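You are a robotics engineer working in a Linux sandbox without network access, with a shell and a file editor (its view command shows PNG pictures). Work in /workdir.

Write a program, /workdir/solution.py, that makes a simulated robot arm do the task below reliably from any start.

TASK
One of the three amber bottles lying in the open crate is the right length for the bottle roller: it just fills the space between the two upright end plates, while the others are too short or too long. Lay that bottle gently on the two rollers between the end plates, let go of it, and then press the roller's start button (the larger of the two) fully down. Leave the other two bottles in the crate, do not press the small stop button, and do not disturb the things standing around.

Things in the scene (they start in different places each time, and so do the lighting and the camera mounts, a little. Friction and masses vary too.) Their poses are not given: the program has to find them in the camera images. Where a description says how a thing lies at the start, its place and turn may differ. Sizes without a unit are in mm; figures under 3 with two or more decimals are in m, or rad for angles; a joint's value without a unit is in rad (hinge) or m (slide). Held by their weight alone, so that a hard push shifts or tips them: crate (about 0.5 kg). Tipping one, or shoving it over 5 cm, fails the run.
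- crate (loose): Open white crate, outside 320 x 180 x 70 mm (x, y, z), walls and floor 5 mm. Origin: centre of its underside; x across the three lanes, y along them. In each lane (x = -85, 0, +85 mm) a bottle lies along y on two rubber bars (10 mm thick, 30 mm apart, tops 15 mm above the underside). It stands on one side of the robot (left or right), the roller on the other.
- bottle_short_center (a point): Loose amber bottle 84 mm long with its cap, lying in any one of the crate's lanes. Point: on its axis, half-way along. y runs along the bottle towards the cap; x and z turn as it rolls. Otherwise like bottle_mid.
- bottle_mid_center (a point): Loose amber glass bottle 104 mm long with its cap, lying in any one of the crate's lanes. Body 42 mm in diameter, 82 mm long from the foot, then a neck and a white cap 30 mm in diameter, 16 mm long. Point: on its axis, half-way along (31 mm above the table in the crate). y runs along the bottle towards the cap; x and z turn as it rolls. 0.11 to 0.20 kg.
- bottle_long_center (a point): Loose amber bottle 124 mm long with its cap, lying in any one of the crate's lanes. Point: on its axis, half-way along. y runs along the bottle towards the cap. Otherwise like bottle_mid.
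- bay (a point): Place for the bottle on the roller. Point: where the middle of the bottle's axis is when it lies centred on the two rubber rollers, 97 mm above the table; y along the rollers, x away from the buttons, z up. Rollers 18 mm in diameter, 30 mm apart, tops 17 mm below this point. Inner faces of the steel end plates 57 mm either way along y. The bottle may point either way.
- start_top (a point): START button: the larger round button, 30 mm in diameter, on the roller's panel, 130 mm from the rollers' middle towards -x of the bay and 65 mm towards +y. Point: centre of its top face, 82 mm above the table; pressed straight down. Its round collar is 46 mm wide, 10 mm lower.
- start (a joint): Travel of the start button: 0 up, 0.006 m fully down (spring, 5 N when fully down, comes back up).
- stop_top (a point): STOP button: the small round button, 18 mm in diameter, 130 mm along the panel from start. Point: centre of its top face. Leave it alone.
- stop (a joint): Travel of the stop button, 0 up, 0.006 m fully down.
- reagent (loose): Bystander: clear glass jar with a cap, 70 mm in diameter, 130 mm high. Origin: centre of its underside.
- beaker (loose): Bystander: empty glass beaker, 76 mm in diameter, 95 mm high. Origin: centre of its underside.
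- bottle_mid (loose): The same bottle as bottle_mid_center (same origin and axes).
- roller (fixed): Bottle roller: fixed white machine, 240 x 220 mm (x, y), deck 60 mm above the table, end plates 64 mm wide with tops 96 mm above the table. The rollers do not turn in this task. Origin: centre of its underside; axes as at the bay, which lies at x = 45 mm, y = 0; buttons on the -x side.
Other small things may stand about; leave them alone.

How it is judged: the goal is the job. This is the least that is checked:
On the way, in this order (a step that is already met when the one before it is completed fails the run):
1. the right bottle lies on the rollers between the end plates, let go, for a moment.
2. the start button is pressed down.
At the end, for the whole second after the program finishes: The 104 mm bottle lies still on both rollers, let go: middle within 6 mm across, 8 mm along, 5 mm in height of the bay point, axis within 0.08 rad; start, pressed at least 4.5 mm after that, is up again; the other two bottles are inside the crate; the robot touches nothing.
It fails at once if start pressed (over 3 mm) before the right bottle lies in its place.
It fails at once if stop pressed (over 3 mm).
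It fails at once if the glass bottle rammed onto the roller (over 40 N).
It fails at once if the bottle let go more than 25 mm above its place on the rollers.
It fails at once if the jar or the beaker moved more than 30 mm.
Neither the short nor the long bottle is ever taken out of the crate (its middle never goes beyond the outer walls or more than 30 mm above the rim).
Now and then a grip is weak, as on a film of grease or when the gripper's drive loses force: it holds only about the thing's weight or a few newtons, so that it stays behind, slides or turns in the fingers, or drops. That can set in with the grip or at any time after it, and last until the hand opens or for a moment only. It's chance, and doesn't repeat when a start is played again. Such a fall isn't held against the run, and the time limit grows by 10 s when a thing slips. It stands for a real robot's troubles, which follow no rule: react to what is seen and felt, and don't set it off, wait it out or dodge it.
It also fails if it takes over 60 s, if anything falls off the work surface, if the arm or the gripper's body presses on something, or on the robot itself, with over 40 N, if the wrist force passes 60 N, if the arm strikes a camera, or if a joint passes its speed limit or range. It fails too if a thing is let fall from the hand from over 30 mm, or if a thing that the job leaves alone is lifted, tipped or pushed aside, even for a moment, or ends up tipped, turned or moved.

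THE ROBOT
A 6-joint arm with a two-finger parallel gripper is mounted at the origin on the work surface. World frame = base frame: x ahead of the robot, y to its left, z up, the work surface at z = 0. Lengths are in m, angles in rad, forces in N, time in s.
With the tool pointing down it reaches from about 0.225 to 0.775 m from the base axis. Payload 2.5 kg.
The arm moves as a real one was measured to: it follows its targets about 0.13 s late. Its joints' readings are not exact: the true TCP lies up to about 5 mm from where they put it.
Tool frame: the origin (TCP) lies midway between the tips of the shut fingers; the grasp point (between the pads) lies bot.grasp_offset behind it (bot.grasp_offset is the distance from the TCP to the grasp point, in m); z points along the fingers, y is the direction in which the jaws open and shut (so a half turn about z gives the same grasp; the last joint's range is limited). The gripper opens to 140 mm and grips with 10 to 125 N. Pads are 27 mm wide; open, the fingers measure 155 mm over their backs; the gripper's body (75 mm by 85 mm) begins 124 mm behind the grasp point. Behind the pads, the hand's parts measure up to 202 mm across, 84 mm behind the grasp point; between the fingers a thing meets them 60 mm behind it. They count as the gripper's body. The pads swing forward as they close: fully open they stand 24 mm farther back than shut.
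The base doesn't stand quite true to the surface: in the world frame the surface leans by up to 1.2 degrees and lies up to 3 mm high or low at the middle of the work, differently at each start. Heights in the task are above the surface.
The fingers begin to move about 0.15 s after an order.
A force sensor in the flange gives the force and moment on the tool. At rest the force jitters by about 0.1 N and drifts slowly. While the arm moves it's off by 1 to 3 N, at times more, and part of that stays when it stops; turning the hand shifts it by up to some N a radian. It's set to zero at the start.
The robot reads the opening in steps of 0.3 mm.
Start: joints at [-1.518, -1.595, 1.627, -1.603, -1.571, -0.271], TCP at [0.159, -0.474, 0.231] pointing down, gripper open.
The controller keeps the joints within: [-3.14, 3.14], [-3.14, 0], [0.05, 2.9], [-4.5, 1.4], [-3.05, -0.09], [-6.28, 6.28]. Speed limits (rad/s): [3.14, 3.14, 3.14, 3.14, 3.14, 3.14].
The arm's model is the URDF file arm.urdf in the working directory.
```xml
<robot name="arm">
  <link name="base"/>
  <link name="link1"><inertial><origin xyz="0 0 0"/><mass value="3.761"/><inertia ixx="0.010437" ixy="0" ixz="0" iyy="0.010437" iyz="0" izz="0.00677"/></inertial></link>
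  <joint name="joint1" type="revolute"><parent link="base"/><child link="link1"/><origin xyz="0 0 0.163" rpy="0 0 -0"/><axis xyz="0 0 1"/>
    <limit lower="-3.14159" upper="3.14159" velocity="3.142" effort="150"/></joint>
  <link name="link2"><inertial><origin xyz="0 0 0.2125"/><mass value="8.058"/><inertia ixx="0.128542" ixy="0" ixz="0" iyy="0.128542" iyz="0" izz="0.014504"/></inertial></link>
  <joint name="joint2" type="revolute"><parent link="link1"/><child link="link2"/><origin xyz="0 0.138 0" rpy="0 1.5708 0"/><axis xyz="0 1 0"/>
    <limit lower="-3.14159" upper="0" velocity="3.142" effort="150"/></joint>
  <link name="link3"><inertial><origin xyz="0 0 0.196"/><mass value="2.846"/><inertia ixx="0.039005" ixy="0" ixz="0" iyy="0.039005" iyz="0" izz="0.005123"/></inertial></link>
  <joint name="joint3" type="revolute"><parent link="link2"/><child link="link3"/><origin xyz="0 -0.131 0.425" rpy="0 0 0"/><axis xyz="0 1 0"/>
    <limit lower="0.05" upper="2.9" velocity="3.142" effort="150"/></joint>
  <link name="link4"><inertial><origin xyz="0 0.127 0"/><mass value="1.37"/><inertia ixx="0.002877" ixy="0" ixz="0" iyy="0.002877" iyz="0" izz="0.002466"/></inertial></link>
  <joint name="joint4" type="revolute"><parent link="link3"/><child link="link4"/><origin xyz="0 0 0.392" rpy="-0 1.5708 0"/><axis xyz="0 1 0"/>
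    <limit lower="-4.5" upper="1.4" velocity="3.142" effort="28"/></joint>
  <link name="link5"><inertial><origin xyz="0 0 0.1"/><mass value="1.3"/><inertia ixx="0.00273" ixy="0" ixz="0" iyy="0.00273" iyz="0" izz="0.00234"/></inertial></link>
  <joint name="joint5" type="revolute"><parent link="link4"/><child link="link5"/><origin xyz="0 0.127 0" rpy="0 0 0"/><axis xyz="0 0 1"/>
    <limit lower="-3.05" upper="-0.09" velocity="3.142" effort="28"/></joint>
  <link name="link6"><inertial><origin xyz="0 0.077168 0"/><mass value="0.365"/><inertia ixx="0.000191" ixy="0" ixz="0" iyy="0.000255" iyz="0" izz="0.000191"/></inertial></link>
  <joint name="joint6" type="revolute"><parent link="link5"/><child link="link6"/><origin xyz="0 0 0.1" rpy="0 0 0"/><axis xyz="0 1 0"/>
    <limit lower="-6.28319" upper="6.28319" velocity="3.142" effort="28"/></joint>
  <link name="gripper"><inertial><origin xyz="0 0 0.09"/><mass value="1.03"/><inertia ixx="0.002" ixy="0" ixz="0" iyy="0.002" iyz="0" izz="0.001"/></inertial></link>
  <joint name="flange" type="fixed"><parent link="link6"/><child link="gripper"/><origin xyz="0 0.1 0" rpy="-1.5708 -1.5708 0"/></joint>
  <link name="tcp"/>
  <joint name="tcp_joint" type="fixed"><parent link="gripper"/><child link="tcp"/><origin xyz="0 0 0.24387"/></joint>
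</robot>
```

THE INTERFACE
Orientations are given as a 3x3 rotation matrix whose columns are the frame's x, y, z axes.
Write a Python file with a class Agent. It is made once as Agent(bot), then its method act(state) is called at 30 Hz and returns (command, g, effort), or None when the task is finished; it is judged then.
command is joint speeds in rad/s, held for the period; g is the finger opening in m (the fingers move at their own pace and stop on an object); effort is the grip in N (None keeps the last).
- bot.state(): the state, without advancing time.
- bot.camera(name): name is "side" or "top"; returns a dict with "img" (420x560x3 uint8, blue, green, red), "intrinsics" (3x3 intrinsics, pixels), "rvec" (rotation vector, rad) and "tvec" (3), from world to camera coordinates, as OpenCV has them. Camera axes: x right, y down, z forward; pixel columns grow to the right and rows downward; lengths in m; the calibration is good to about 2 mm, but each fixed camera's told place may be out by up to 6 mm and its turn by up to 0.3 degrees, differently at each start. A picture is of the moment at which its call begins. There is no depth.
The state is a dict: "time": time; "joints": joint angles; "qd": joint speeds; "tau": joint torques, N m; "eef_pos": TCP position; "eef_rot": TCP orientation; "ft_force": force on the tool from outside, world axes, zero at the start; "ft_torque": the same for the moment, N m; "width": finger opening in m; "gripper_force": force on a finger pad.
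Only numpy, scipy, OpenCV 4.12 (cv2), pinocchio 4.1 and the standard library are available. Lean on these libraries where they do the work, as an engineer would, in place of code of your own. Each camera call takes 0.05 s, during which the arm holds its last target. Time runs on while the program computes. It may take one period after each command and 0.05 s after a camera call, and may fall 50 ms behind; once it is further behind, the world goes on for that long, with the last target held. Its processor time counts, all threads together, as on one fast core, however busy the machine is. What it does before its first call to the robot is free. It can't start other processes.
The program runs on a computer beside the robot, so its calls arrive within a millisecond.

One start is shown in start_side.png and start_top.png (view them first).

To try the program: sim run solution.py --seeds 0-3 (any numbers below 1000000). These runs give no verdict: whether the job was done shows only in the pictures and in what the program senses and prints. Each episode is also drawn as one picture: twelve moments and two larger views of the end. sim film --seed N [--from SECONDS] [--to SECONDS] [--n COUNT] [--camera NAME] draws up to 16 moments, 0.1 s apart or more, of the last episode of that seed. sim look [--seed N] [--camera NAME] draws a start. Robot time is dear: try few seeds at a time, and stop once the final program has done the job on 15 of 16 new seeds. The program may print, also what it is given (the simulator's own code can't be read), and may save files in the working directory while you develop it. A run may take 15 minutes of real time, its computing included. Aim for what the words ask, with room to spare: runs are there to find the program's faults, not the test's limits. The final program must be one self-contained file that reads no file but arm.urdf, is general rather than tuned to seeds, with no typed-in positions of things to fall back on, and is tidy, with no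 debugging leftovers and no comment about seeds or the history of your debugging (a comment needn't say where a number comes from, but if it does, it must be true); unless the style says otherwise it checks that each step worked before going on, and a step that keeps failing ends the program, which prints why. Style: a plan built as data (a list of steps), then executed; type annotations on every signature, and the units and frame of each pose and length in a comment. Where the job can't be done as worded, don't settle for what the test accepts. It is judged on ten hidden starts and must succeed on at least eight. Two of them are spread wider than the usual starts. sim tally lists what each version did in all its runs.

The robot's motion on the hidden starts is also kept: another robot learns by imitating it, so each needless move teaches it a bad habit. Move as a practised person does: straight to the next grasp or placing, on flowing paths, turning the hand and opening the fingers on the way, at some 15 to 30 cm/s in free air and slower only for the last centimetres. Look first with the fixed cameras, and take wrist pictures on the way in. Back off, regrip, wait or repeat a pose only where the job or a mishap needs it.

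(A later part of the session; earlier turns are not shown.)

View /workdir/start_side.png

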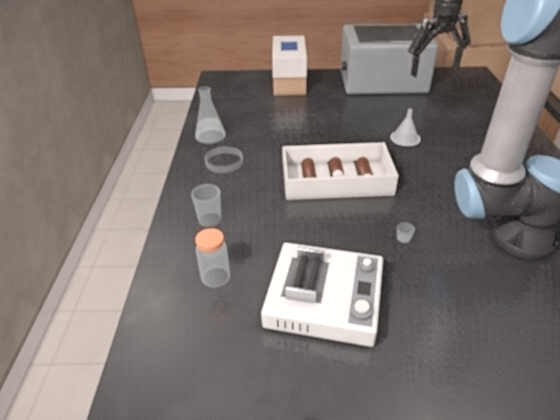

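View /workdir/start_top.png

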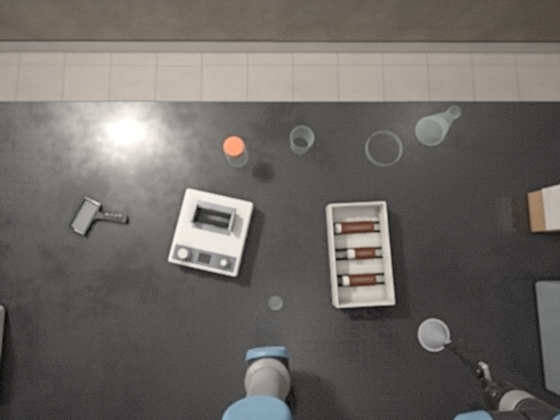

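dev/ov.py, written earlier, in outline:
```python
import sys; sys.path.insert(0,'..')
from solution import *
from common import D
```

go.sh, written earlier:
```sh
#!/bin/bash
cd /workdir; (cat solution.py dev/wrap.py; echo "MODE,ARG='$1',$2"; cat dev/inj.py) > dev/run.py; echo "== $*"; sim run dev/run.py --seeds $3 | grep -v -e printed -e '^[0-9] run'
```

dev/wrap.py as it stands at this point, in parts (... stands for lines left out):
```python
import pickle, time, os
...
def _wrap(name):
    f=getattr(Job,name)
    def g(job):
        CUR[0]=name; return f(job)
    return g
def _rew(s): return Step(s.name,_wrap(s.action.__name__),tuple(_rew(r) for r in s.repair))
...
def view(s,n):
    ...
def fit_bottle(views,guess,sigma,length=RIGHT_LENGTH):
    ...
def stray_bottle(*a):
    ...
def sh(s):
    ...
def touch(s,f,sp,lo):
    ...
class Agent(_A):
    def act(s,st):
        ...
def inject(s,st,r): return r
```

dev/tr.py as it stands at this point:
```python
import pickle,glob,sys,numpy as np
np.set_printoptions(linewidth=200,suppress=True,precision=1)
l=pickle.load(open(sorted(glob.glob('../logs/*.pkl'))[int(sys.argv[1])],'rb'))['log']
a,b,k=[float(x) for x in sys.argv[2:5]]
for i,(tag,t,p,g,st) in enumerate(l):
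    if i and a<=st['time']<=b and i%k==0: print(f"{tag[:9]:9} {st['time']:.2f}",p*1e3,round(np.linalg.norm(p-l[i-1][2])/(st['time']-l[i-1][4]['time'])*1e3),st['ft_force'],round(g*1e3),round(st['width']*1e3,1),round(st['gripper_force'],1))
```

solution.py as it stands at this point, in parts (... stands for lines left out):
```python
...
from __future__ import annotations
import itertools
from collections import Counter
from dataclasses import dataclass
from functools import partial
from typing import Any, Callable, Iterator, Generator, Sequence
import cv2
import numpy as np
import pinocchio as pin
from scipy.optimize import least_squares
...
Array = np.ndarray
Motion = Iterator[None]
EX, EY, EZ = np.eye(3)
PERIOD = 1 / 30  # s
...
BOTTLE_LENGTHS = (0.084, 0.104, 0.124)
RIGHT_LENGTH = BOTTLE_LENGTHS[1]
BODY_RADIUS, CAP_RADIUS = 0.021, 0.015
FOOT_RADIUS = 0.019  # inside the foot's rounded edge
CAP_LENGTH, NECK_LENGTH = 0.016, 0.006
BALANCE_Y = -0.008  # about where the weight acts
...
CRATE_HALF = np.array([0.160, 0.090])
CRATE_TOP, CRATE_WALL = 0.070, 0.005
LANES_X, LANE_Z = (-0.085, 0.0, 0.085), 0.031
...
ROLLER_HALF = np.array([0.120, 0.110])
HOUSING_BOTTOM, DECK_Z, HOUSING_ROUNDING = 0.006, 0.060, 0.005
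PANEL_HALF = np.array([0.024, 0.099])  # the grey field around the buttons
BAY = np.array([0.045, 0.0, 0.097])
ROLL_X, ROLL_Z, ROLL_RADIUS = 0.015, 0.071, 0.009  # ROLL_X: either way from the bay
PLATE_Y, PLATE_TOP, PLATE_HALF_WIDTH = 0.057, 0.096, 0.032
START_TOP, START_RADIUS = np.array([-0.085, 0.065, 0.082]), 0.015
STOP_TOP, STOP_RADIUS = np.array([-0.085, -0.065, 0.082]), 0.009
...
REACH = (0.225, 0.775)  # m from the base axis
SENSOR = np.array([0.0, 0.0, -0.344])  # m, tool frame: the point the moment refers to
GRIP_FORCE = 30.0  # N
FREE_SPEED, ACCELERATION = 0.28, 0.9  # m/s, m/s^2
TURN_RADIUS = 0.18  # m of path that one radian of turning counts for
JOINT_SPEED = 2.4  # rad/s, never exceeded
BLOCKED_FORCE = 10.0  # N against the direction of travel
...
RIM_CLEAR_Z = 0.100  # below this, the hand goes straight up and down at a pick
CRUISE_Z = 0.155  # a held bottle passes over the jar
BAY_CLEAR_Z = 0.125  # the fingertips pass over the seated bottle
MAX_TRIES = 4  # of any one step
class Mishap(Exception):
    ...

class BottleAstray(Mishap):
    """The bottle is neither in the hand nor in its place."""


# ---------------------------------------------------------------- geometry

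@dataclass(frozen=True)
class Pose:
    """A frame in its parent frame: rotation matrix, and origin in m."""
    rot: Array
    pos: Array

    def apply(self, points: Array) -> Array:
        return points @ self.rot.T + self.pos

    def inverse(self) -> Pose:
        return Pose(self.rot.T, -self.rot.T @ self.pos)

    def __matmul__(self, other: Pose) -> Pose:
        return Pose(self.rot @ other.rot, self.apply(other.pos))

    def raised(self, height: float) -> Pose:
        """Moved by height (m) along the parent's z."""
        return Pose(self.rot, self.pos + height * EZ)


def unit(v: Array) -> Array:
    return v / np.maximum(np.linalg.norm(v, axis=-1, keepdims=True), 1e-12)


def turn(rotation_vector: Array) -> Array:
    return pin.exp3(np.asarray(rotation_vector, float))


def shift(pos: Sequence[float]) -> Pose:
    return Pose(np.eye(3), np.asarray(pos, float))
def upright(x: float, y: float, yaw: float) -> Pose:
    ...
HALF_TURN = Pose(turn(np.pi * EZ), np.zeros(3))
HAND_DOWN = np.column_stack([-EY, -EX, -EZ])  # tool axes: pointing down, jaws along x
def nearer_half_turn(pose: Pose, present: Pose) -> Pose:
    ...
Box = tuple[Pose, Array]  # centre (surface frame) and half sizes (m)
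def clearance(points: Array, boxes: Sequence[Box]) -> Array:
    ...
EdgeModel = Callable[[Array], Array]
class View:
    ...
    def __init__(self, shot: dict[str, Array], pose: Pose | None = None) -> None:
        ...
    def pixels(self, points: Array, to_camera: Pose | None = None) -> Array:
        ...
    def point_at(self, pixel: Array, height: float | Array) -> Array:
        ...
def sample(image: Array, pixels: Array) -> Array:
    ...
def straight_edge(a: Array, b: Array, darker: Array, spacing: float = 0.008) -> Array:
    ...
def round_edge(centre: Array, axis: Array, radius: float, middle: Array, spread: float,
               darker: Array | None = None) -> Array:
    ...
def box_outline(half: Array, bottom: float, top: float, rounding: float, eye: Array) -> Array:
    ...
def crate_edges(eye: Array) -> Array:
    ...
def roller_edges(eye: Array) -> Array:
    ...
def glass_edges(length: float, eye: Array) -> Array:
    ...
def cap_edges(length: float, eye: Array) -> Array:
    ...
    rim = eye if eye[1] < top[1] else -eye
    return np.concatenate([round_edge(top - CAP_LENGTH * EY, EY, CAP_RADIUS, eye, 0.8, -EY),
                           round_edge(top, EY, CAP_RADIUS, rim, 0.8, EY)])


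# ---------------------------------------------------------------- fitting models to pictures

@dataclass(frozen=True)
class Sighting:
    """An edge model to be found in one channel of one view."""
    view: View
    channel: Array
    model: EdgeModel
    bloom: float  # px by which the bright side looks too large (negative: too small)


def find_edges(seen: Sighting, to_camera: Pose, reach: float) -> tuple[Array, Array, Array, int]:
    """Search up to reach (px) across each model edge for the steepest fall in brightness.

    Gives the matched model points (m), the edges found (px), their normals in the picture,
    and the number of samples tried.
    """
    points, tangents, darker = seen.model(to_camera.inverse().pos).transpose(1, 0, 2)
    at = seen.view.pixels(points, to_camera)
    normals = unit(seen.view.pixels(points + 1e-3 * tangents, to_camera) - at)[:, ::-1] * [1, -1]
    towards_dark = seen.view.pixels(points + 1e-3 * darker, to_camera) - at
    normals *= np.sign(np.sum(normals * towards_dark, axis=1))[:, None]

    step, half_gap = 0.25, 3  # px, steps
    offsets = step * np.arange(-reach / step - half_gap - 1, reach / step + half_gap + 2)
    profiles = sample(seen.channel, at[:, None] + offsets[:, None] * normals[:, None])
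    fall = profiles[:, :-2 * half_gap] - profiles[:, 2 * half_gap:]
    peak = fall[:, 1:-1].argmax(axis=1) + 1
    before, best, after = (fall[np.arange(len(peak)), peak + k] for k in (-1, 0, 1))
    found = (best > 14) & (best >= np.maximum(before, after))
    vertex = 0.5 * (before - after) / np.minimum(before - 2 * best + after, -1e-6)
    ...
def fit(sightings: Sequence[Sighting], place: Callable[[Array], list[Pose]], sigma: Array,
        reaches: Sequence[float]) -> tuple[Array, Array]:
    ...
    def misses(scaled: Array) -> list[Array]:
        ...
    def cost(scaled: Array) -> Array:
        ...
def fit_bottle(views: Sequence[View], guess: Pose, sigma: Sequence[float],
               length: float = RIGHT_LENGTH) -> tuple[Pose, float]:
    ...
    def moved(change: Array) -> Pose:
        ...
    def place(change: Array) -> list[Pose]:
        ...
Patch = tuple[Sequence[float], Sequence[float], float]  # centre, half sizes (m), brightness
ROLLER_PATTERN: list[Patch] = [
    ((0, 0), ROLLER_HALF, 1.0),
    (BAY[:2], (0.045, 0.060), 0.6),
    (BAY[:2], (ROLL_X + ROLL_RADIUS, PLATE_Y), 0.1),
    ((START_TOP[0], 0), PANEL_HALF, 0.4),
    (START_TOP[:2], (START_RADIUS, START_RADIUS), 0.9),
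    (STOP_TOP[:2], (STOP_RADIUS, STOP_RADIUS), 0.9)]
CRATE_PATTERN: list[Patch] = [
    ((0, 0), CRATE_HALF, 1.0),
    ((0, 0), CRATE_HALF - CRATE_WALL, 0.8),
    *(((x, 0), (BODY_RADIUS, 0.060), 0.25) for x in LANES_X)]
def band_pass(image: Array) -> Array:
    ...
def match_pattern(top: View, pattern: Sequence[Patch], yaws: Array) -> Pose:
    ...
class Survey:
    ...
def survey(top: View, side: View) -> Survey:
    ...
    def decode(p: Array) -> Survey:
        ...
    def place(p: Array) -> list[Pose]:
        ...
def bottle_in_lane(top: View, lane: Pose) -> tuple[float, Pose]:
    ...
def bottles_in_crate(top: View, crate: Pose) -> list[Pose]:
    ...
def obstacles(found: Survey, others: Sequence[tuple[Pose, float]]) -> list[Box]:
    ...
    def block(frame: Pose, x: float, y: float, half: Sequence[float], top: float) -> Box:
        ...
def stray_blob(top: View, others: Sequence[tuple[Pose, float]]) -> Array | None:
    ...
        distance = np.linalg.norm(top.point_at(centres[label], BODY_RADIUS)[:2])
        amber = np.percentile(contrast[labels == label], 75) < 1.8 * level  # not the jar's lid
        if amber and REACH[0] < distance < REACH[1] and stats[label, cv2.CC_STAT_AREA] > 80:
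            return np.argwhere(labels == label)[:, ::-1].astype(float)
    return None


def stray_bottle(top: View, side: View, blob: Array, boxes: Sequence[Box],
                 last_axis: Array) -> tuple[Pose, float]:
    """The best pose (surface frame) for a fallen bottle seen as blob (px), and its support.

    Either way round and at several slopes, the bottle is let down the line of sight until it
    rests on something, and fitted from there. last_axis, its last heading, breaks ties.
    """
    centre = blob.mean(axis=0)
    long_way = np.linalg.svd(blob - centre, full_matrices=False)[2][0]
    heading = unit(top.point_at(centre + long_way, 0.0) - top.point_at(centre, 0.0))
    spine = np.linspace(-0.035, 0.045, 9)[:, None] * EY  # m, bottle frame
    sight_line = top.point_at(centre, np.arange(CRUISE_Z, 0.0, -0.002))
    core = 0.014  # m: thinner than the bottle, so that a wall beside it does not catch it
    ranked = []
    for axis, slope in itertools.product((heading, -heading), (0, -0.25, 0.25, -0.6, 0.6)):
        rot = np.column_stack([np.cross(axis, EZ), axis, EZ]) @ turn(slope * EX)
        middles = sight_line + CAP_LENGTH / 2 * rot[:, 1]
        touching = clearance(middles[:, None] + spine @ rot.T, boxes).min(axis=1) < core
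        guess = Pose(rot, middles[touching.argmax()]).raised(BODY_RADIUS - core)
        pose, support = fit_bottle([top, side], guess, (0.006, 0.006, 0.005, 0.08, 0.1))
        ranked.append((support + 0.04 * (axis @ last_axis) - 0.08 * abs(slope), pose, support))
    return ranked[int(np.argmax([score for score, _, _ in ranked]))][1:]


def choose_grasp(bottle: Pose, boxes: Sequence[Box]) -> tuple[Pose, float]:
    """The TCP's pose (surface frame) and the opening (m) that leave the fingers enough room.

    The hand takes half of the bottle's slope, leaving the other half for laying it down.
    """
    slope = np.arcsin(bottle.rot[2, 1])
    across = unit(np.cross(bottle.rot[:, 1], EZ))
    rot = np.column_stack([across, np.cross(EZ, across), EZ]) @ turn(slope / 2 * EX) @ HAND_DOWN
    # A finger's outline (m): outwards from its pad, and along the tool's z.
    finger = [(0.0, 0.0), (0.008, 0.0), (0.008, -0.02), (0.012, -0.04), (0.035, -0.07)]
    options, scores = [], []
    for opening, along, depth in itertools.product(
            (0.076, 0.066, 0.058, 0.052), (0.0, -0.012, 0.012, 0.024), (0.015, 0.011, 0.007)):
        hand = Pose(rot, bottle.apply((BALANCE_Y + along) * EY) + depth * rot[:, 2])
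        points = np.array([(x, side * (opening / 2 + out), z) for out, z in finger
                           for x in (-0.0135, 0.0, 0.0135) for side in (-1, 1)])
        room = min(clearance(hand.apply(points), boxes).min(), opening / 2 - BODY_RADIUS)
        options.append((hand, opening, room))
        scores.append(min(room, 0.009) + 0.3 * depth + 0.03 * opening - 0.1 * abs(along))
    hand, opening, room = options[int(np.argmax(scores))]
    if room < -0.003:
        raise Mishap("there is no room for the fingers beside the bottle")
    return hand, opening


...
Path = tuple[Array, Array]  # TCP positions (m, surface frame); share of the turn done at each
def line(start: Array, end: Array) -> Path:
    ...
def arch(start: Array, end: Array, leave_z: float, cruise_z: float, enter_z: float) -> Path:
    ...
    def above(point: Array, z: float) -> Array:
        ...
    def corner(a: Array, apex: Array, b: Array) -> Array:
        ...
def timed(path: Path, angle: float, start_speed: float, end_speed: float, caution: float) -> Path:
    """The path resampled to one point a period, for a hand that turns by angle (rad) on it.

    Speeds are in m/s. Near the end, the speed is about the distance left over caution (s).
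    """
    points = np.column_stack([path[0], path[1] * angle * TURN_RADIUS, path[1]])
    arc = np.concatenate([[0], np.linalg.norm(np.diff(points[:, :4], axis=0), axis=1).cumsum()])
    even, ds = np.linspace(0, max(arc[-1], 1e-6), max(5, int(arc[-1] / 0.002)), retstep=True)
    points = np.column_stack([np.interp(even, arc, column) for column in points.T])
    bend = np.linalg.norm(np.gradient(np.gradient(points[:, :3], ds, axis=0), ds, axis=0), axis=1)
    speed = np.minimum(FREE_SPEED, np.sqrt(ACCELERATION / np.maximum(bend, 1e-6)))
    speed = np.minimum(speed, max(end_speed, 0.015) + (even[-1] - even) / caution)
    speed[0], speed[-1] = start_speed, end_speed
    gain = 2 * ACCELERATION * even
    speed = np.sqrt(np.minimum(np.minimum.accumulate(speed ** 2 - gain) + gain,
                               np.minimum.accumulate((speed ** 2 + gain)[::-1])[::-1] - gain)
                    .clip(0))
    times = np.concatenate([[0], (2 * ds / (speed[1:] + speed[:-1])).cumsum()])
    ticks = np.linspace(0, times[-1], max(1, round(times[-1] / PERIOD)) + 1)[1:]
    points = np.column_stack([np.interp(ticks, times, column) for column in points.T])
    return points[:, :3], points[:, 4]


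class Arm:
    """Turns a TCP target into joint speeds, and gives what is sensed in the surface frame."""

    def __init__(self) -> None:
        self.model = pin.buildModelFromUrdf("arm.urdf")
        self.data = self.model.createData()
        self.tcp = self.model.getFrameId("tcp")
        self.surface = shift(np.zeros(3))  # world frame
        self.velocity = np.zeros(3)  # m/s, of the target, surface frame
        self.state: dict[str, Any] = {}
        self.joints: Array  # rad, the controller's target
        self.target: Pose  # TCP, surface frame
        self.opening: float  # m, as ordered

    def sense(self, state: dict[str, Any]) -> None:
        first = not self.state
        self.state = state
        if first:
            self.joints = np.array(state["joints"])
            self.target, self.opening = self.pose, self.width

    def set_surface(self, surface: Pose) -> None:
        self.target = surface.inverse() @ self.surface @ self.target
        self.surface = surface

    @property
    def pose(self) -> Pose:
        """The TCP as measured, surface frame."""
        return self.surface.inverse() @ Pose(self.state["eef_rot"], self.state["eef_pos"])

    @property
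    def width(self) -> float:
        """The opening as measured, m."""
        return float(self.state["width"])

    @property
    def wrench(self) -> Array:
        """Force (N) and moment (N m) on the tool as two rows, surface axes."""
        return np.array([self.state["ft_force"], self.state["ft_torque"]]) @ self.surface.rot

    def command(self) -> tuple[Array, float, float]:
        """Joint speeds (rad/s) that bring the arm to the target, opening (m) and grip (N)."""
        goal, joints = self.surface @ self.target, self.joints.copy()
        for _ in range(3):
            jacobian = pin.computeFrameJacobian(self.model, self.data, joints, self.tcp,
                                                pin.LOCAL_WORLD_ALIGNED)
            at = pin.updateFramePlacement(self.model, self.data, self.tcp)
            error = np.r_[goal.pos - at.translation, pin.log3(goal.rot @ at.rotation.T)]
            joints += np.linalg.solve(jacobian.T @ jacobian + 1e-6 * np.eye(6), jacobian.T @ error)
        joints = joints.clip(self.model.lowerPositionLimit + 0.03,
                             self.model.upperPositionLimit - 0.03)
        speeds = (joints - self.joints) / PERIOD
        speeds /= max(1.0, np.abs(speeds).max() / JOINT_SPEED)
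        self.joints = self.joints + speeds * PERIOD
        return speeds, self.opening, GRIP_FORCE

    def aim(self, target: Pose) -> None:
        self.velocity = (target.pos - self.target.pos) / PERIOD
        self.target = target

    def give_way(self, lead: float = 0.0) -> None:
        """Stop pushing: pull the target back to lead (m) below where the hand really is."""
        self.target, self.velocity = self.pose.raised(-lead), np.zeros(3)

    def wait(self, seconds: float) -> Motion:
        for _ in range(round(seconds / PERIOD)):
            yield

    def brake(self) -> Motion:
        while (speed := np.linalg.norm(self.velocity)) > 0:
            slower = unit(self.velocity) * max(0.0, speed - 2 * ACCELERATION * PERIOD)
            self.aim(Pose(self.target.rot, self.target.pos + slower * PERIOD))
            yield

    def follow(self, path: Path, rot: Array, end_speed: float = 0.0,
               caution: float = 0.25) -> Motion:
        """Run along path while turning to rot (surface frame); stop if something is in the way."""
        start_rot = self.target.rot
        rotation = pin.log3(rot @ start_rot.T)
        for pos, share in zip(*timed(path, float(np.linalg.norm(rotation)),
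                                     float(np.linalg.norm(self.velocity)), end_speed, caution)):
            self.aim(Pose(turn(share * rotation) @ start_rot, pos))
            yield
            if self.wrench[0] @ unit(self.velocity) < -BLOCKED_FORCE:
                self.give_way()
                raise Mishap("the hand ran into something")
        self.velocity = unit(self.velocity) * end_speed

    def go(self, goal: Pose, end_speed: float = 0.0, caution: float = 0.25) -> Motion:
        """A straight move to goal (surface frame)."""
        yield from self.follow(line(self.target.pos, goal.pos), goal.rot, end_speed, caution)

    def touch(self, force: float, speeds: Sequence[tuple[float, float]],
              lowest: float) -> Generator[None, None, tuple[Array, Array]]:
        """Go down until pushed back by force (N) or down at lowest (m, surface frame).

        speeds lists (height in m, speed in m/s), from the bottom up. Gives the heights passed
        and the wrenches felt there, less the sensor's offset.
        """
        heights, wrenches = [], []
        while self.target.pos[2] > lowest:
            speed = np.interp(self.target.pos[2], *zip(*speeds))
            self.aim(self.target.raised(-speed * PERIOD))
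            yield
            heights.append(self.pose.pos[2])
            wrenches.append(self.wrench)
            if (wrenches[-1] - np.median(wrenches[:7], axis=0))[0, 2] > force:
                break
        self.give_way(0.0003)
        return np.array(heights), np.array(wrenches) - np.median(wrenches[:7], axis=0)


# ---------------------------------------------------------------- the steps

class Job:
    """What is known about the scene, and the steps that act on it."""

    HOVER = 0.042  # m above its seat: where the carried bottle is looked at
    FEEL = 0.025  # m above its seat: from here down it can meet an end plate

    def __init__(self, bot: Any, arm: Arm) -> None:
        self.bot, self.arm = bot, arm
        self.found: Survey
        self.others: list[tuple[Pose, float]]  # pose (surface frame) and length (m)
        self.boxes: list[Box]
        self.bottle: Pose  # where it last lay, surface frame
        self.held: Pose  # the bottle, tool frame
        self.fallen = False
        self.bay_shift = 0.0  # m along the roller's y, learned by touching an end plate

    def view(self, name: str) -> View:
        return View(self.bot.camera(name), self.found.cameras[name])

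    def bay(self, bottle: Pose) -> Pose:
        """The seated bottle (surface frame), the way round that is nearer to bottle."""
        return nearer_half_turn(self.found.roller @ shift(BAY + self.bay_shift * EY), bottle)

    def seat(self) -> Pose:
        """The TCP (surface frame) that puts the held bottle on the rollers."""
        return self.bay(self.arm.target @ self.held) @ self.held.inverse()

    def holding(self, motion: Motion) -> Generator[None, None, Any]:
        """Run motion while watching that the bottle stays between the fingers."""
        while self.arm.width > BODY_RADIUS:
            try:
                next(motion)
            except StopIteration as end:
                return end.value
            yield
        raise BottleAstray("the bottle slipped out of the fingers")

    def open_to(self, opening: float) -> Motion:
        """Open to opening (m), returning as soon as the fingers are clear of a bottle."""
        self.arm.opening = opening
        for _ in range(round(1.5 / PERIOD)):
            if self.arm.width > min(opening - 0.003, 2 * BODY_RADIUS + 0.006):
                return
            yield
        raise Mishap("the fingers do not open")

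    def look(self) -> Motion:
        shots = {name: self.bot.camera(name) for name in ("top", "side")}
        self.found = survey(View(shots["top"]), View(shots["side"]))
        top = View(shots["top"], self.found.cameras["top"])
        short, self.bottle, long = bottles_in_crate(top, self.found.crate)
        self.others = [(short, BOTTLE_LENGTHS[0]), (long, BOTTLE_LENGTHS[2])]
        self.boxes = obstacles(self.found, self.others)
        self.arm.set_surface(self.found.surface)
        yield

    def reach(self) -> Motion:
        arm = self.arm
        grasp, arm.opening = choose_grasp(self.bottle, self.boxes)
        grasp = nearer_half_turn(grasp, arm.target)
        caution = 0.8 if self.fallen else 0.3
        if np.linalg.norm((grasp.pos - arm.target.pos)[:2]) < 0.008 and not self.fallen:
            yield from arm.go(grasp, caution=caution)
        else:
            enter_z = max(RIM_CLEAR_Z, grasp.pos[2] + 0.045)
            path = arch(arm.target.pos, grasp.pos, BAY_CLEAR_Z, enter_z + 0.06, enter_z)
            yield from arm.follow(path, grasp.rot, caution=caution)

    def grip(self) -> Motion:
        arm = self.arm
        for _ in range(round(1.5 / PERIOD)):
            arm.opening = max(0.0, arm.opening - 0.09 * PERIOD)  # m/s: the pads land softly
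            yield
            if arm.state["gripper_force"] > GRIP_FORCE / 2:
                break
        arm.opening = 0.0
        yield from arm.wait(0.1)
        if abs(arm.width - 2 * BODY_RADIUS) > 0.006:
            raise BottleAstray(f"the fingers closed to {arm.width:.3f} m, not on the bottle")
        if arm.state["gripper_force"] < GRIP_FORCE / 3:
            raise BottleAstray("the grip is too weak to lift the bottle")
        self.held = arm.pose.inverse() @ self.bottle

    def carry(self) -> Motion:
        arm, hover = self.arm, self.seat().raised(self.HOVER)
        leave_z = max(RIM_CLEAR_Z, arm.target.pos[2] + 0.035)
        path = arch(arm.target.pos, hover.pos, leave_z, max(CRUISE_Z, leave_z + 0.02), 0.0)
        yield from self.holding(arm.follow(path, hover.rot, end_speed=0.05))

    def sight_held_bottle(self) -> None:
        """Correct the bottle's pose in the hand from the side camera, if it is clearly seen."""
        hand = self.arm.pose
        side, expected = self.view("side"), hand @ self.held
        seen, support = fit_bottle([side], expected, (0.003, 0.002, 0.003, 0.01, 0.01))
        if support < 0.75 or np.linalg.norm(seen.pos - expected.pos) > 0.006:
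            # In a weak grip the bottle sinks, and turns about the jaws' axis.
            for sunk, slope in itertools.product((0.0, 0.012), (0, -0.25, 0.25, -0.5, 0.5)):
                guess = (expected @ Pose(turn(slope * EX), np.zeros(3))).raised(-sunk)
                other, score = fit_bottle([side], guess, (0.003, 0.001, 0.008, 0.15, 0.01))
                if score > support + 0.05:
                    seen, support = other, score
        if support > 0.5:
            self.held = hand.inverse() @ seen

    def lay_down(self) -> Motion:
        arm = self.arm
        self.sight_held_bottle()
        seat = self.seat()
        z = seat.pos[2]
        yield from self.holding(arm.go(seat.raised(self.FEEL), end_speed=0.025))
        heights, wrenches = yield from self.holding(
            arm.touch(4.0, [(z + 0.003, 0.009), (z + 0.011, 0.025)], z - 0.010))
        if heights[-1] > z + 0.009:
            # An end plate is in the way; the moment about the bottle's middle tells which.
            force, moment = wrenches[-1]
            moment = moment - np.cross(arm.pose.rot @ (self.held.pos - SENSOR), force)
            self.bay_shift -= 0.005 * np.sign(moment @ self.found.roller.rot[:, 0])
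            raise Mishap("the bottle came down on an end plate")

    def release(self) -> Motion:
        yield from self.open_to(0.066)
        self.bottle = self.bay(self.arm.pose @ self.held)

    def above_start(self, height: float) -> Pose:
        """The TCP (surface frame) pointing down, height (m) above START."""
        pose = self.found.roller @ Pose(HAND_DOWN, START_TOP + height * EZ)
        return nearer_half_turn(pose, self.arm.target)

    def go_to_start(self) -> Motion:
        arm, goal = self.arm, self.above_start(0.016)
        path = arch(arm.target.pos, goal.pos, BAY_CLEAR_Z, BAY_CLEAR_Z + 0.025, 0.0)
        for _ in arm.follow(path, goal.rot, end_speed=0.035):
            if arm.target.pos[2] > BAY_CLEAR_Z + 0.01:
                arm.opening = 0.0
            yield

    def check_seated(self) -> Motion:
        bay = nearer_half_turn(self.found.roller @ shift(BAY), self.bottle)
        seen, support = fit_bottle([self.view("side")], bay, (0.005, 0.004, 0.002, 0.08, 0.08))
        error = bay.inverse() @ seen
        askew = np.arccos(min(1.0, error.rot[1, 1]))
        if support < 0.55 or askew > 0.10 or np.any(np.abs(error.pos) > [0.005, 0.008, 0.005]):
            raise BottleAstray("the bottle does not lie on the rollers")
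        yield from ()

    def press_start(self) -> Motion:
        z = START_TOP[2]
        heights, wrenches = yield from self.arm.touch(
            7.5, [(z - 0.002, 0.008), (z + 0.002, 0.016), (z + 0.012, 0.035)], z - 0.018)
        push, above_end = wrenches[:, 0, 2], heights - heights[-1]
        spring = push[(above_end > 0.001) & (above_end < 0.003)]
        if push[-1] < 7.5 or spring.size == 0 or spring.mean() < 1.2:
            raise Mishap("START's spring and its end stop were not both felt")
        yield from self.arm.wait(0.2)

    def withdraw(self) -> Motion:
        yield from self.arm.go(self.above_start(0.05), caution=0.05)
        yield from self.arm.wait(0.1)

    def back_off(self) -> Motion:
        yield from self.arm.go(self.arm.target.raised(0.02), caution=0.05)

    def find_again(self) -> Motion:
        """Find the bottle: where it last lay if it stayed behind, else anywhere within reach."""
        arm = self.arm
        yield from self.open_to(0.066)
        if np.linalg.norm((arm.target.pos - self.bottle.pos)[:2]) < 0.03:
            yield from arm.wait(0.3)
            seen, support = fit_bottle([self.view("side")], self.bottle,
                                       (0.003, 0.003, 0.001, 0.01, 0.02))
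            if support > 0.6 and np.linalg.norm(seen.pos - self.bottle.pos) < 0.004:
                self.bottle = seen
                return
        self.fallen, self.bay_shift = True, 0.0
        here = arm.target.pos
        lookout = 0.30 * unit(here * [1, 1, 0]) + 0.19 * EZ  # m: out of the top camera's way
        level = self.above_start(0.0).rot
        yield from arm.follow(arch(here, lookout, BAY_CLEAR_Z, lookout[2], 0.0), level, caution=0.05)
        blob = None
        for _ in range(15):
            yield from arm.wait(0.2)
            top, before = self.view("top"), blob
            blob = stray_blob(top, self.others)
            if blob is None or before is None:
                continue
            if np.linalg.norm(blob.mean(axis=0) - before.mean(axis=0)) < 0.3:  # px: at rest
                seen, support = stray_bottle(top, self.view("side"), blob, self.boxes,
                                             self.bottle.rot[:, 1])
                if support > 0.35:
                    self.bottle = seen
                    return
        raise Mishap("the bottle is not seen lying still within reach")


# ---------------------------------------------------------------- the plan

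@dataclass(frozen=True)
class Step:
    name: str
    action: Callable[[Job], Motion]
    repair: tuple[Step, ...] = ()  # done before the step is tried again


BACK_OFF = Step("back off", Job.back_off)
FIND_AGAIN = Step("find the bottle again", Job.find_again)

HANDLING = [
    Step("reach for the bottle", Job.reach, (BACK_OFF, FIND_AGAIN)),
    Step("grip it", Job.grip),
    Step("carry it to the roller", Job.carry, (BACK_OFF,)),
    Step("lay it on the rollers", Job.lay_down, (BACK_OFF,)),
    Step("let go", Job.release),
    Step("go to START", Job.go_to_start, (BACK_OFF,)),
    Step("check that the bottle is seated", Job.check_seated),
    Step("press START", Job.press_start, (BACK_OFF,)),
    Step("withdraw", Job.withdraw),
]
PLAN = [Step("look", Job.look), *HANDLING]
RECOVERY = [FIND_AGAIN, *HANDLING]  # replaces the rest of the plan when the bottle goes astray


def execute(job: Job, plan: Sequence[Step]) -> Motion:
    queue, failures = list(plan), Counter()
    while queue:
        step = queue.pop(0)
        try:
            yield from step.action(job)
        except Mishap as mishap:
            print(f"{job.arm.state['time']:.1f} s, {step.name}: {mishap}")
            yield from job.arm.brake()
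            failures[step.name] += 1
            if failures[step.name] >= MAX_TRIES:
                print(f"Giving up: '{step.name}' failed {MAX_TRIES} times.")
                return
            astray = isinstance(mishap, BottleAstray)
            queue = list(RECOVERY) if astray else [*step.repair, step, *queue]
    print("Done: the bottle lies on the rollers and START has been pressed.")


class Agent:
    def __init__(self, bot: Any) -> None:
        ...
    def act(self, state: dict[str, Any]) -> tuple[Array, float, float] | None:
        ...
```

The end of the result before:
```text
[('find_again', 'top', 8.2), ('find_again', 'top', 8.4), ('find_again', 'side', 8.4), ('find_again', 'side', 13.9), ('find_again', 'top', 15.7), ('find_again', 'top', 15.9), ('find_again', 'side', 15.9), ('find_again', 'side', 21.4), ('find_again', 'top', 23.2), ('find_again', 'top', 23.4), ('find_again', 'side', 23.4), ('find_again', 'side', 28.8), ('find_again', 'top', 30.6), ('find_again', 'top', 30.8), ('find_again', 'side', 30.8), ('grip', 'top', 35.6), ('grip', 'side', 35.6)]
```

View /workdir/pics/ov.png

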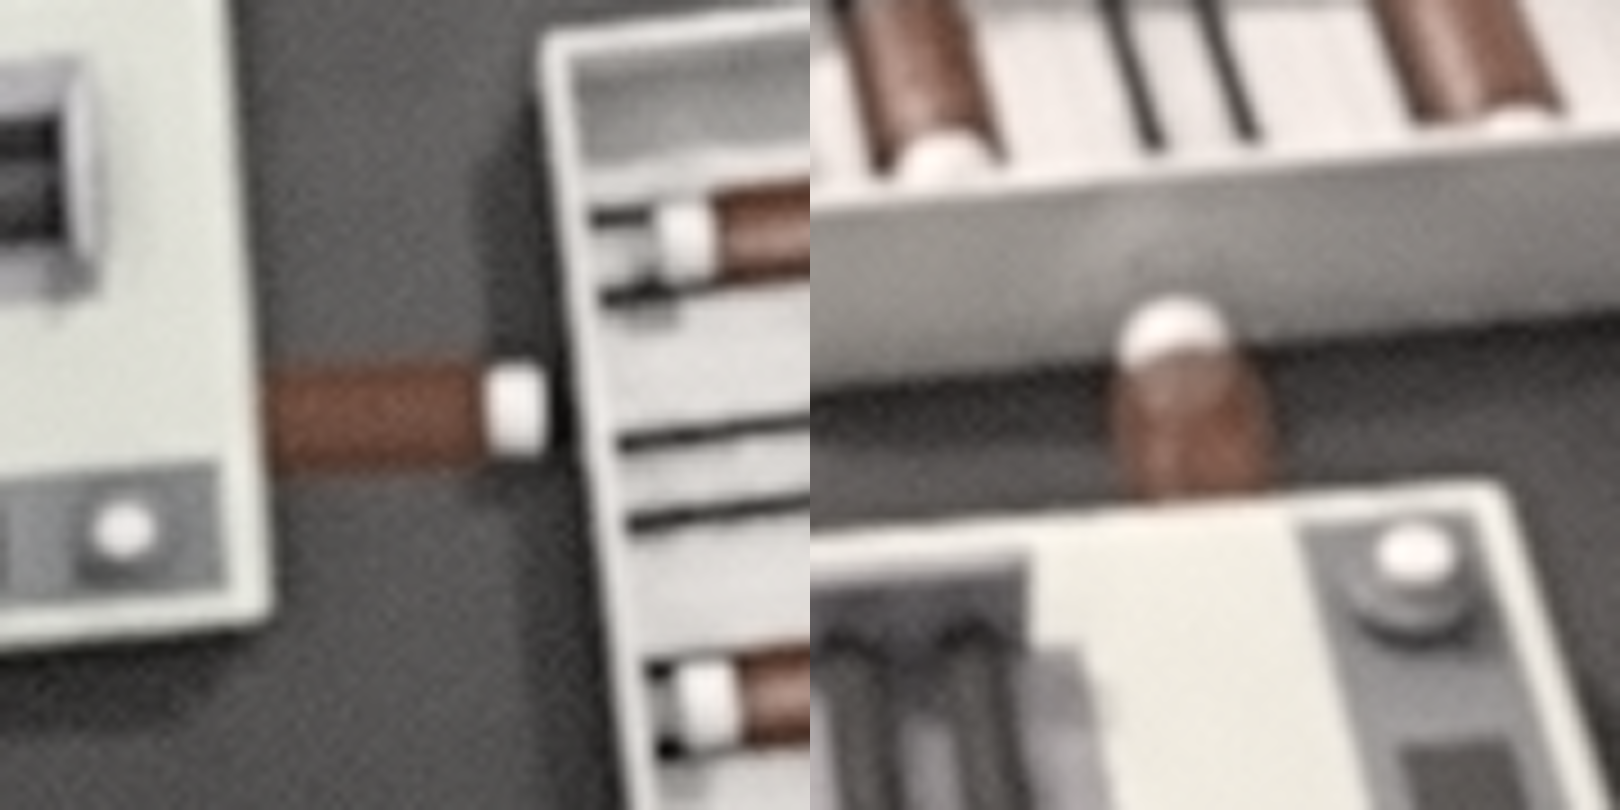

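```bash
cd /workdir; python3 - <<'E'
s=open('solution.py').read()
def rep(a,b):
    global s
    assert s.count(a)==1,a
    s=s.replace(a,b)
def between(a,b,new):
    global s
    i=s.index(a); j=s.index(b,i); s=s[:i]+new+s[j:]
between("def stray_bottle","def choose_grasp",'''def stray_bottle(top: View, side: View, blob: Array, boxes: Sequence[Box],
                 last_axis: Array) -> tuple[Pose, float]:
    """The best pose (surface frame) for a fallen bottle seen as blob (px), and its support.

    It is fitted from every height, slope and way round at which it could rest on something.
    last_axis, the way it last pointed, breaks ties.
    """
    def gap(pose: Pose) -> float:
        """m between the glass and the nearest obstacle; negative if they overlap."""
        spine = np.linspace(-0.031, 0.031, 7)[:, None] * EY
        return float(clearance(pose.apply(spine), boxes).min()) - BODY_RADIUS

    centre = blob.mean(axis=0)
    long_way = np.linalg.svd(blob - centre, full_matrices=False)[2][0]
    heading = unit(top.point_at(centre + long_way, 0.0) - top.point_at(centre, 0.0))
    best, best_score = (shift(np.zeros(3)), 0.0), -np.inf
    for axis, slope, height in itertools.product(
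            (heading, -heading), (0, -0.3, 0.3, -0.65, 0.65), np.arange(BODY_RADIUS, 0.12, 0.012)):
        rot = np.column_stack([np.cross(axis, EZ), axis, EZ]) @ turn(slope * EX)
        guess = Pose(rot, top.point_at(centre, height) + CAP_LENGTH / 2 * rot[:, 1])
        if -0.012 < gap(guess) < 0.007:
            pose, support = fit_bottle([top, side], guess, (0.006, 0.006, 0.005, 0.08, 0.1))
            score = support + 0.03 * (axis @ last_axis) - 0.1 * abs(slope) - 8 * abs(gap(pose))
            if score > best_score:
                best, best_score = (pose, support), score
    return best


''')
rep("def choose_grasp(bottle: Pose, boxes: Sequence[Box]) ->","def choose_grasp(bottle: Pose, boxes: Sequence[Box], widest: float) ->")
rep("the opening (m) that leave the fingers enough room.","an opening up to widest (m) that leave the fingers room.")
rep("(0.076, 0.066, 0.058, 0.052), (0.0,","np.linspace(widest, 0.052, 4), (0.0,")
rep("""        self.fallen = False
""","""        self.seated = False  # seen lying on the rollers, let go
        self.fallen = False  # no longer where it was first seen
        self.widest = 0.076  # m: the most the fingers open for a pick
""")
between("    def reach(self)","    def carry(self)",'''    def reach(self) -> Motion:
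        arm = self.arm
        grasp, arm.opening = choose_grasp(self.bottle, self.boxes, self.widest)
        grasp = nearer_half_turn(grasp, arm.target)
        enter_z = max(RIM_CLEAR_Z, grasp.pos[2] + 0.045)
        if np.linalg.norm((grasp.pos - arm.target.pos)[:2]) < 0.008:
            path = line(arm.target.pos, grasp.pos)
        else:
            path = arch(arm.target.pos, grasp.pos, BAY_CLEAR_Z, enter_z + 0.06, enter_z)
        yield from arm.follow(path, grasp.rot, caution=0.7 if self.fallen else 0.3)

    def grip(self) -> Motion:
        arm = self.arm
        while arm.opening > 0.016 and arm.state["gripper_force"] < GRIP_FORCE / 2:
            arm.opening -= 0.09 * PERIOD  # closing at 0.09 m/s, the pads land softly
            yield
        arm.opening = 0.0
        yield from arm.wait(0.1)
        if abs(arm.width - 2 * BODY_RADIUS) > 0.006:
            raise BottleAstray(f"the fingers closed to {arm.width:.3f} m, not on the bottle")
        if arm.state["gripper_force"] < GRIP_FORCE / 3:
            raise BottleAstray("the grip is too weak to lift the bottle")
        self.held = arm.pose.inverse() @ self.bottle

''')
between("    def check_seated","    def press_start",'''    def seen_seated(self, views: Sequence[View]) -> bool:
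        """Whether the views show the bottle level and centred on the rollers, either way round."""
        bay = self.found.roller @ shift(BAY)
        for guess in (bay, bay @ HALF_TURN):
            seen, support = fit_bottle(views, guess, (0.005, 0.004, 0.002, 0.08, 0.08))
            error = guess.inverse() @ seen
            if (support > 0.6 and error.rot[1, 1] > np.cos(0.1)
                    and np.all(np.abs(error.pos) < [0.005, 0.008, 0.005])):
                return True
        return False

    def check_seated(self) -> Motion:
        self.seated = self.seen_seated([self.view("side")])
        if not self.seated:
            raise BottleAstray("the bottle does not lie on the rollers")
        yield from ()

''')
between("    def find_again","# ---------------------------------------------------------------- the plan",'''    def narrow_fingers(self) -> Motion:
        self.widest = max(0.056, self.widest - 0.010)
        yield from ()

    def find_again(self) -> Motion:
        """Find the bottle: under the hand if it stayed behind or dropped home, else anywhere."""
        arm = self.arm
        yield from self.open_to(0.066)
        yield from arm.wait(0.3)
        if np.linalg.norm((arm.target.pos - self.bay(self.bottle).pos)[:2]) < 0.06:
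            self.seated = self.seen_seated([self.view("side")])
        elif np.linalg.norm((arm.target.pos - self.bottle.pos)[:2]) < 0.06:
            seen, support = fit_bottle([self.view("side")], self.bottle,
                                       (0.003, 0.003, 0.001, 0.01, 0.02))
            if support > 0.62 and np.linalg.norm(seen.pos - self.bottle.pos) < 0.008:
                across = (seen.pos - self.bottle.pos) @ seen.rot[:, 0]  # what this view sees best
                self.bottle = self.bottle @ shift(across * EX)
                return
        if not self.seated:
            yield from self.search()

    def search(self) -> Motion:
        """Draw the hand out of the top camera's way, and find the bottle once it lies still."""
        arm = self.arm
        self.fallen, self.bay_shift, self.widest = True, 0.0, min(self.widest, 0.066)
        lookout = 0.30 * unit(arm.target.pos * [1, 1, 0]) + 0.19 * EZ  # m, surface frame
        path = arch(arm.target.pos, lookout, BAY_CLEAR_Z, lookout[2], 0.0)
        yield from arm.follow(path, self.above_start(0.0).rot, caution=0.05)
        blob = None
        for _ in range(15):
            yield from arm.wait(0.2)
            top, before = self.view("top"), blob
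            blob = stray_blob(top, self.others)
            if blob is None or before is None:
                continue
            if np.linalg.norm(blob.mean(axis=0) - before.mean(axis=0)) < 0.3:  # px: at rest
                side = self.view("side")
                self.seated = self.seen_seated([top, side])
                seen, support = stray_bottle(top, side, blob, self.boxes, self.bottle.rot[:, 1])
                if self.seated or support > 0.35:
                    self.bottle = seen
                    return
        raise Mishap("the bottle is not seen lying still within reach")


''')
between("@dataclass(frozen=True)\nclass Step","PLAN = [Step",'''@dataclass(frozen=True)
class Step:
    name: str
    action: Callable[[Job], Motion]
    repair: tuple[Step, ...] = ()  # done before the step is tried again
    seats_bottle: bool = False  # not needed once the bottle is seen on the rollers


BACK_OFF = Step("back off", Job.back_off)
NARROW = Step("narrow the fingers", Job.narrow_fingers)
FIND_AGAIN = Step("find the bottle again", Job.find_again)

HANDLING = [
    Step("reach for the bottle", Job.reach, (BACK_OFF, NARROW, FIND_AGAIN), seats_bottle=True),
    Step("grip it", Job.grip, seats_bottle=True),
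    Step("carry it to the roller", Job.carry, (BACK_OFF,), seats_bottle=True),
    Step("lay it on the rollers", Job.lay_down, (BACK_OFF,), seats_bottle=True),
    Step("let go", Job.release, seats_bottle=True),
    Step("go to START", Job.go_to_start, (BACK_OFF,)),
    Step("check that the bottle is seated", Job.check_seated, seats_bottle=True),
    Step("press START", Job.press_start, (BACK_OFF,)),
    Step("withdraw", Job.withdraw),
]
''')
rep("""        step = queue.pop(0)
""","""        step = queue.pop(0)
        if step.seats_bottle and job.seated:
            continue
""")
rep("""            if arm.target.pos[2] > BAY_CLEAR_Z + 0.01:""","""            if arm.target.pos[2] > BAY_CLEAR_Z + 0.005:""")
rep("self.bay_shift -= 0.005 *","self.bay_shift -= 0.006 *")
open('solution.py','w').write(s)
w=open('dev/wrap.py').read().replace("tuple(_rew(r) for r in s.repair))","tuple(_rew(r) for r in s.repair),s.seats_bottle)")
open('dev/wrap.py','w').write(w)
w=open('dev/inj.py').read().replace("(b,bx)","(b,bx,w)")
open('dev/inj.py','w').write(w)
E
cd dev; cat > st.py <<'E'
from ov import *
import pickle,glob,time
F=sorted(glob.glob('../logs/*.pkl'))
for f,seed in((F[-1],14),(F[-2],15)):
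    l=pickle.load(open(f,'rb')); d=min(D,key=lambda d:np.linalg.norm(d['top']['tvec']-l['pics'][1][3]['tvec']))
    s=survey(View(d['top']),View(d['side'])); b=bottles_in_crate(View(d['top'],s.cameras['top']),s.crate); o=[(b[0],.084),(b[2],.124)]; bx=obstacles(s,o)
    P=l['pics']
    for a,c in zip(P,P[1:]):
      if a[0]=='find_again' and a[1]=='top' and c[1]=='side':
        top,side=View(a[3],s.cameras['top']),View(c[3],s.cameras['side']); t=time.time()
        p,sup=stray_bottle(top,side,stray_blob(top,o),bx,b[1].rot[:,1]); h,op=choose_grasp(p,bx,.066); print(p.pos*1e3,p.rot[:,1],sup,h.pos*1e3,op,time.time()-t)
# how well a wrong-way-round or empty bay is rejected
for f in F[4:10]:
    l=pickle.load(open(f,'rb')); sh=[p for p in l['pics'] if p[0]=='check_seated'][0][3]; d=min(D,key=lambda d:np.linalg.norm(d['side']['tvec']-sh['tvec']))
    s=survey(View(d['top']),View(d['side'])); bay=s.roller@shift(BAY); r=[]
    for im,g in((sh,bay),(sh,bay@HALF_TURN),(d['side'],bay)):
        p,sup=fit_bottle([View(im,s.cameras['side'])],g,(0.005, 0.004, 0.002, 0.08, 0.08)); e=g.inverse()@p; r.append((round(sup,2),e.pos*1e3,round(e.rot[2,1],2)))
    print(*r)
E
python3 st.py
```

```text
[530.85  24.79  21.37] [ 0.06 -1.   -0.05] 0.7798387096774194 [530.33  33.04  10.78] 0.066 0.5176732540130615
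[530.19  24.66  21.44] [ 0.07 -1.   -0.05] 0.7903225806451613 [529.61  32.93  10.88] 0.066 0.5450725555419922
[530.48  24.52  21.24] [ 0.07 -1.   -0.05] 0.7798387096774194 [529.92  32.77  10.65] 0.066 0.48392462730407715
[530.34  24.64  21.35] [ 0.07 -1.   -0.05] 0.8112903225806452 [529.78  32.9   10.77] 0.066 0.5237412452697754
[704.06 -47.54  20.01] [ 0.11  0.99 -0.02] 0.9086917562724013 [703.2  -55.59   9.14] 0.066 0.19693660736083984
(0.76, array([-0.71,  0.22, -0.16]), np.float64(-0.01)) (0.45, array([1.  , 1.69, 0.47]), np.float64(0.02)) (0.02, array([ 0.4 ,  0.25, -0.04]), np.float64(-0.0))
(0.8, array([ 0.54,  1.85, -0.5 ]), np.float64(0.02)) (0.51, array([-0.93,  4.47,  0.9 ]), np.float64(0.06)) (0.0, array([0., 0., 0.]), np.float64(0.0))
(0.74, array([-0.1 ,  1.28, -0.27]), np.float64(-0.03)) (0.31, array([0.89, 0.02, 0.15]), np.float64(0.0)) (0.0, array([0., 0., 0.]), np.float64(0.0))
(0.78, array([-0.9 ,  1.09, -0.31]), np.float64(-0.05)) (0.29, array([ 1.56, -0.01,  0.15]), np.float64(-0.01)) (0.1, array([9.06, 0.44, 0.04]), np.float64(-0.0))
(0.84, array([-0.33,  2.06, -0.07]), np.float64(-0.02)) (0.6, array([0.01, 1.13, 0.31]), np.float64(0.02)) (0.16, array([-0.63,  3.52, -0.71]), np.float64(-0.05))
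(0.92, array([-1.01,  0.67,  0.01]), np.float64(-0.03)) (0.39, array([0.84, 0.22, 0.34]), np.float64(0.0)) (0.16, array([ 0.58,  0.09, -0.02]), np.float64(-0.01))
```

```bash
cd /workdir; python3 - <<'E'
s=open('solution.py').read()
i=s.index("        for guess in (bay, bay @ HALF_TURN):"); j=s.index("    def check_seated")
s=s[:i]+'''        poses, supports = zip(*(fit_bottle(views, guess, (0.005, 0.004, 0.002, 0.08, 0.08))
                                for guess in (bay, bay @ HALF_TURN)))
        error = bay.inverse() @ poses[int(np.argmax(supports))]
        return bool(max(supports) > 0.6 and abs(error.rot[1, 1]) > np.cos(0.1)
                    and np.all(np.abs(error.pos) < [0.005, 0.008, 0.005]))

'''+s[j:]
open('solution.py','w').write(s)
open('dev/inj.py','a').write('''
if MODE=='lean':
    _ld=Job.lay_down
    def lay_down(j):
        if 'l' in T: yield from _ld(j); return
        T['l']=1; j.bay_shift=ARG
        try: yield from _ld(j)
        except Mishap: pass
    Job.lay_down=lay_down
    PLAN[4]=_rew(Step('lay',Job.lay_down,(BACK_OFF,),True))
''')
E
dev/go.sh drop 0.5 14; dev/go.sh drop 0.12 16;  dev/go.sh drop 0.8 17; dev/go.sh drop 1.09 18; dev/go.sh lean 0.011 19; dev/go.sh lean -0.009 20; sim tally | tail -7
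```

```text
== drop 0.5 14
seed 14: ran (21.22 s, 0.76 s of it while the program computed)
  peaks (forces smoothed over 0.04 s; joint_speed as a share of its limit): {'wrist_N': 13.09, 'joint_speed': 0.25}
    5.9 s, carry it to the roller: the bottle slipped out of the fingers
       find_again [-0.51  1.6  -0.35] [-0.    1.   -0.05] 0.17
       find_again [-2.6   4.63  1.04] [-0.02  1.   -0.02] 0.29
       stray [528.69  24.24  21.33] [ 0.07 -1.   -0.05] 0.78
       lay_down [-2.15 -1.56 -1.84] [0.01 1.   0.01] 0.85
       touch lay_down 1.7 [-0.06 -0.3   4.98]
       check_seated [ 0.97  1.78 -0.19] [-0.    1.   -0.03] 0.6
       check_seated [-0.86  3.2   0.86] [ 0.01  1.   -0.03] 0.72
       touch press_start -4.3 [-2.32 -0.95  8.64]
    Done: the bottle lies on the rollers and START has been pressed.
       final [-0.2   0.68 -0.54] [-0.01  1.   -0.01] 0.82
seed 14 drawn, picture: /workdir/pics/film_41_14.png
== drop 0.12 16
seed 16: ran (22.43 s, 0.65 s of it while the program computed)
  peaks (forces smoothed over 0.04 s; joint_speed as a share of its limit): {'wrist_N': 18.26, 'joint_speed': 0.28}
    5.8 s, carry it to the roller: the bottle slipped out of the fingers
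       stray [ 670.9  -253.86   34.34] [-0.85 -0.52 -0.04] 0.93
       lay_down [-0.14  1.11  1.87] [-0.  1.  0.] 0.59
       touch lay_down 3.7 [ 0.46 -0.47  4.47]
       check_seated [ 1.66  3.86 -0.96] [-0.    1.    0.02] 0.74
       check_seated [-2.13  2.15  0.19] [ 0.02  1.   -0.01] 0.78
       touch press_start -0.6 [-5.15 -1.74 13.87]
    Done: the bottle lies on the rollers and START has been pressed.
       final [-1.15  2.13 -0.68] [0.02 1.   0.01] 0.73
seed 16 drawn, picture: /workdir/pics/film_42_16.png
== drop 0.8 17
seed 17: stopped at 11.72 s: the force at the wrist passed 60 N (11.72 s, 0.32 s of it while the program computed)
  peaks (forces smoothed over 0.04 s; joint_speed as a share of its limit): {'wrist_N': 63.3, 'joint_speed': 0.29}
    7.5 s, carry it to the roller: the hand ran into something
    8.9 s, carry it to the roller: the hand ran into something
    10.3 s, carry it to the roller: the hand ran into something
    11.7 s, carry it to the roller: the hand ran into something
    Giving up: 'carry it to the roller' failed 4 times.
seed 17 drawn, picture: /workdir/pics/film_43_17.png
== drop 1.09 18
seed 18: ran (13.62 s, 0.32 s of it while the program computed)
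  peaks (forces smoothed over 0.04 s; joint_speed as a share of its limit): {'wrist_N': 16.3, 'joint_speed': 0.34}
       lay_down [ 0.36 -0.    0.59] [ 0.    1.   -0.01] 0.94
       touch lay_down -0.4 [-1.91  0.91  6.58]
       check_seated [0.02 2.78 0.16] [-0.01  1.   -0.  ] 0.82
       check_seated [-0.23  2.32  0.86] [-0.02  1.    0.03] 0.45
       touch press_start -5.5 [-4.76 -1.78 12.1 ]
    Done: the bottle lies on the rollers and START has been pressed.
       final [-0.83 -0.61 -3.15] [-0.01  1.   -0.01] 0.93
seed 18 drawn, picture: /workdir/pics/film_44_18.png
== lean 0.011 19
seed 19: ran (22.78 s, 0.53 s of it while the program computed)
  peaks (forces smoothed over 0.04 s; joint_speed as a share of its limit): {'wrist_N': 16.59, 'joint_speed': 0.32}
       lay_down [ 5.26  0.5  -0.99] [-0.  1. -0.] 0.78
       touch lay_down 15.8 [-0.64 -1.15  6.86]
       check_seated [ 0.37  1.96 -0.07] [-0.01  0.99  0.11] 0.59
       check_seated [-0.59  5.18  1.59] [0.02 1.   0.04] 0.5
    8.8 s, check that the bottle is seated: the bottle does not lie on the rollers
       stray [589.63 244.1  101.44] [-0.03  0.99  0.13] 0.86
       lay_down [ 5.62 -1.31  2.33] [0.01 1.   0.  ] 0.74
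       touch lay_down 2.7 [-0.27 -0.16  4.1 ]
       check_seated [1.8  0.98 0.2 ] [ 0.    1.   -0.05] 0.8
       check_seated [-2.62  5.44  1.46] [0.01 1.   0.02] 0.75
       touch press_start -0.6 [-4.12 -1.01 12.24]
    Done: the bottle lies on the rollers and START has been pressed.
       final [ 1.03  0.25 -1.5 ] [ 0.    1.   -0.02] 0.85
seed 19 drawn, picture: /workdir/pics/film_45_19.png
== lean -0.009 20
seed 20: ran (12.4 s, 0.33 s of it while the program computed)
  peaks (forces smoothed over 0.04 s; joint_speed as a share of its limit): {'wrist_N': 13.93, 'joint_speed': 0.26}
       lay_down [ 1.79  0.46 -1.  ] [-0.  1. -0.] 0.8
       touch lay_down 19.9 [-1.13  1.21  7.57]
       check_seated [-0.18 -3.06  0.92] [-0.01  1.   -0.01] 0.66
       check_seated [-0.17  2.5   0.73] [0.03 1.   0.01] 0.37
       touch press_start -4.1 [-2.49 -0.44  9.11]
    Done: the bottle lies on the rollers and START has been pressed.
       final [-0.22 -7.25 -1.9 ] [-0.01  1.   -0.02] 0.69
seed 20 drawn, picture: /workdir/pics/film_46_20.png
version 10, dev/run.py: 1 runs, on seeds 14; peak wrist force 13 N, highest fall 62 mm, largest shift of a thing to be left alone 0 mm
version 11, dev/run.py: 1 runs, on seeds 16; peak wrist force 18 N, highest fall 41 mm, largest shift of a thing to be left alone 0 mm
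version 12, dev/run.py: 1 runs, on seeds 17; peak wrist force 63 N, highest fall 34 mm, largest shift of a thing to be left alone 0 mm
version 13, dev/run.py: 1 runs, on seeds 18; peak wrist force 16 N, highest fall 0 mm, largest shift of a thing to be left alone 0 mm
version 14, dev/run.py: 1 runs, on seeds 19; peak wrist force 17 N, highest fall 1 mm, largest shift of a thing to be left alone 0 mm
version 15, dev/run.py: 1 runs, on seeds 20; peak wrist force 14 N, highest fall 6 mm, largest shift of a thing to be left alone 0 mm
The program as it stands hasn't run.
```

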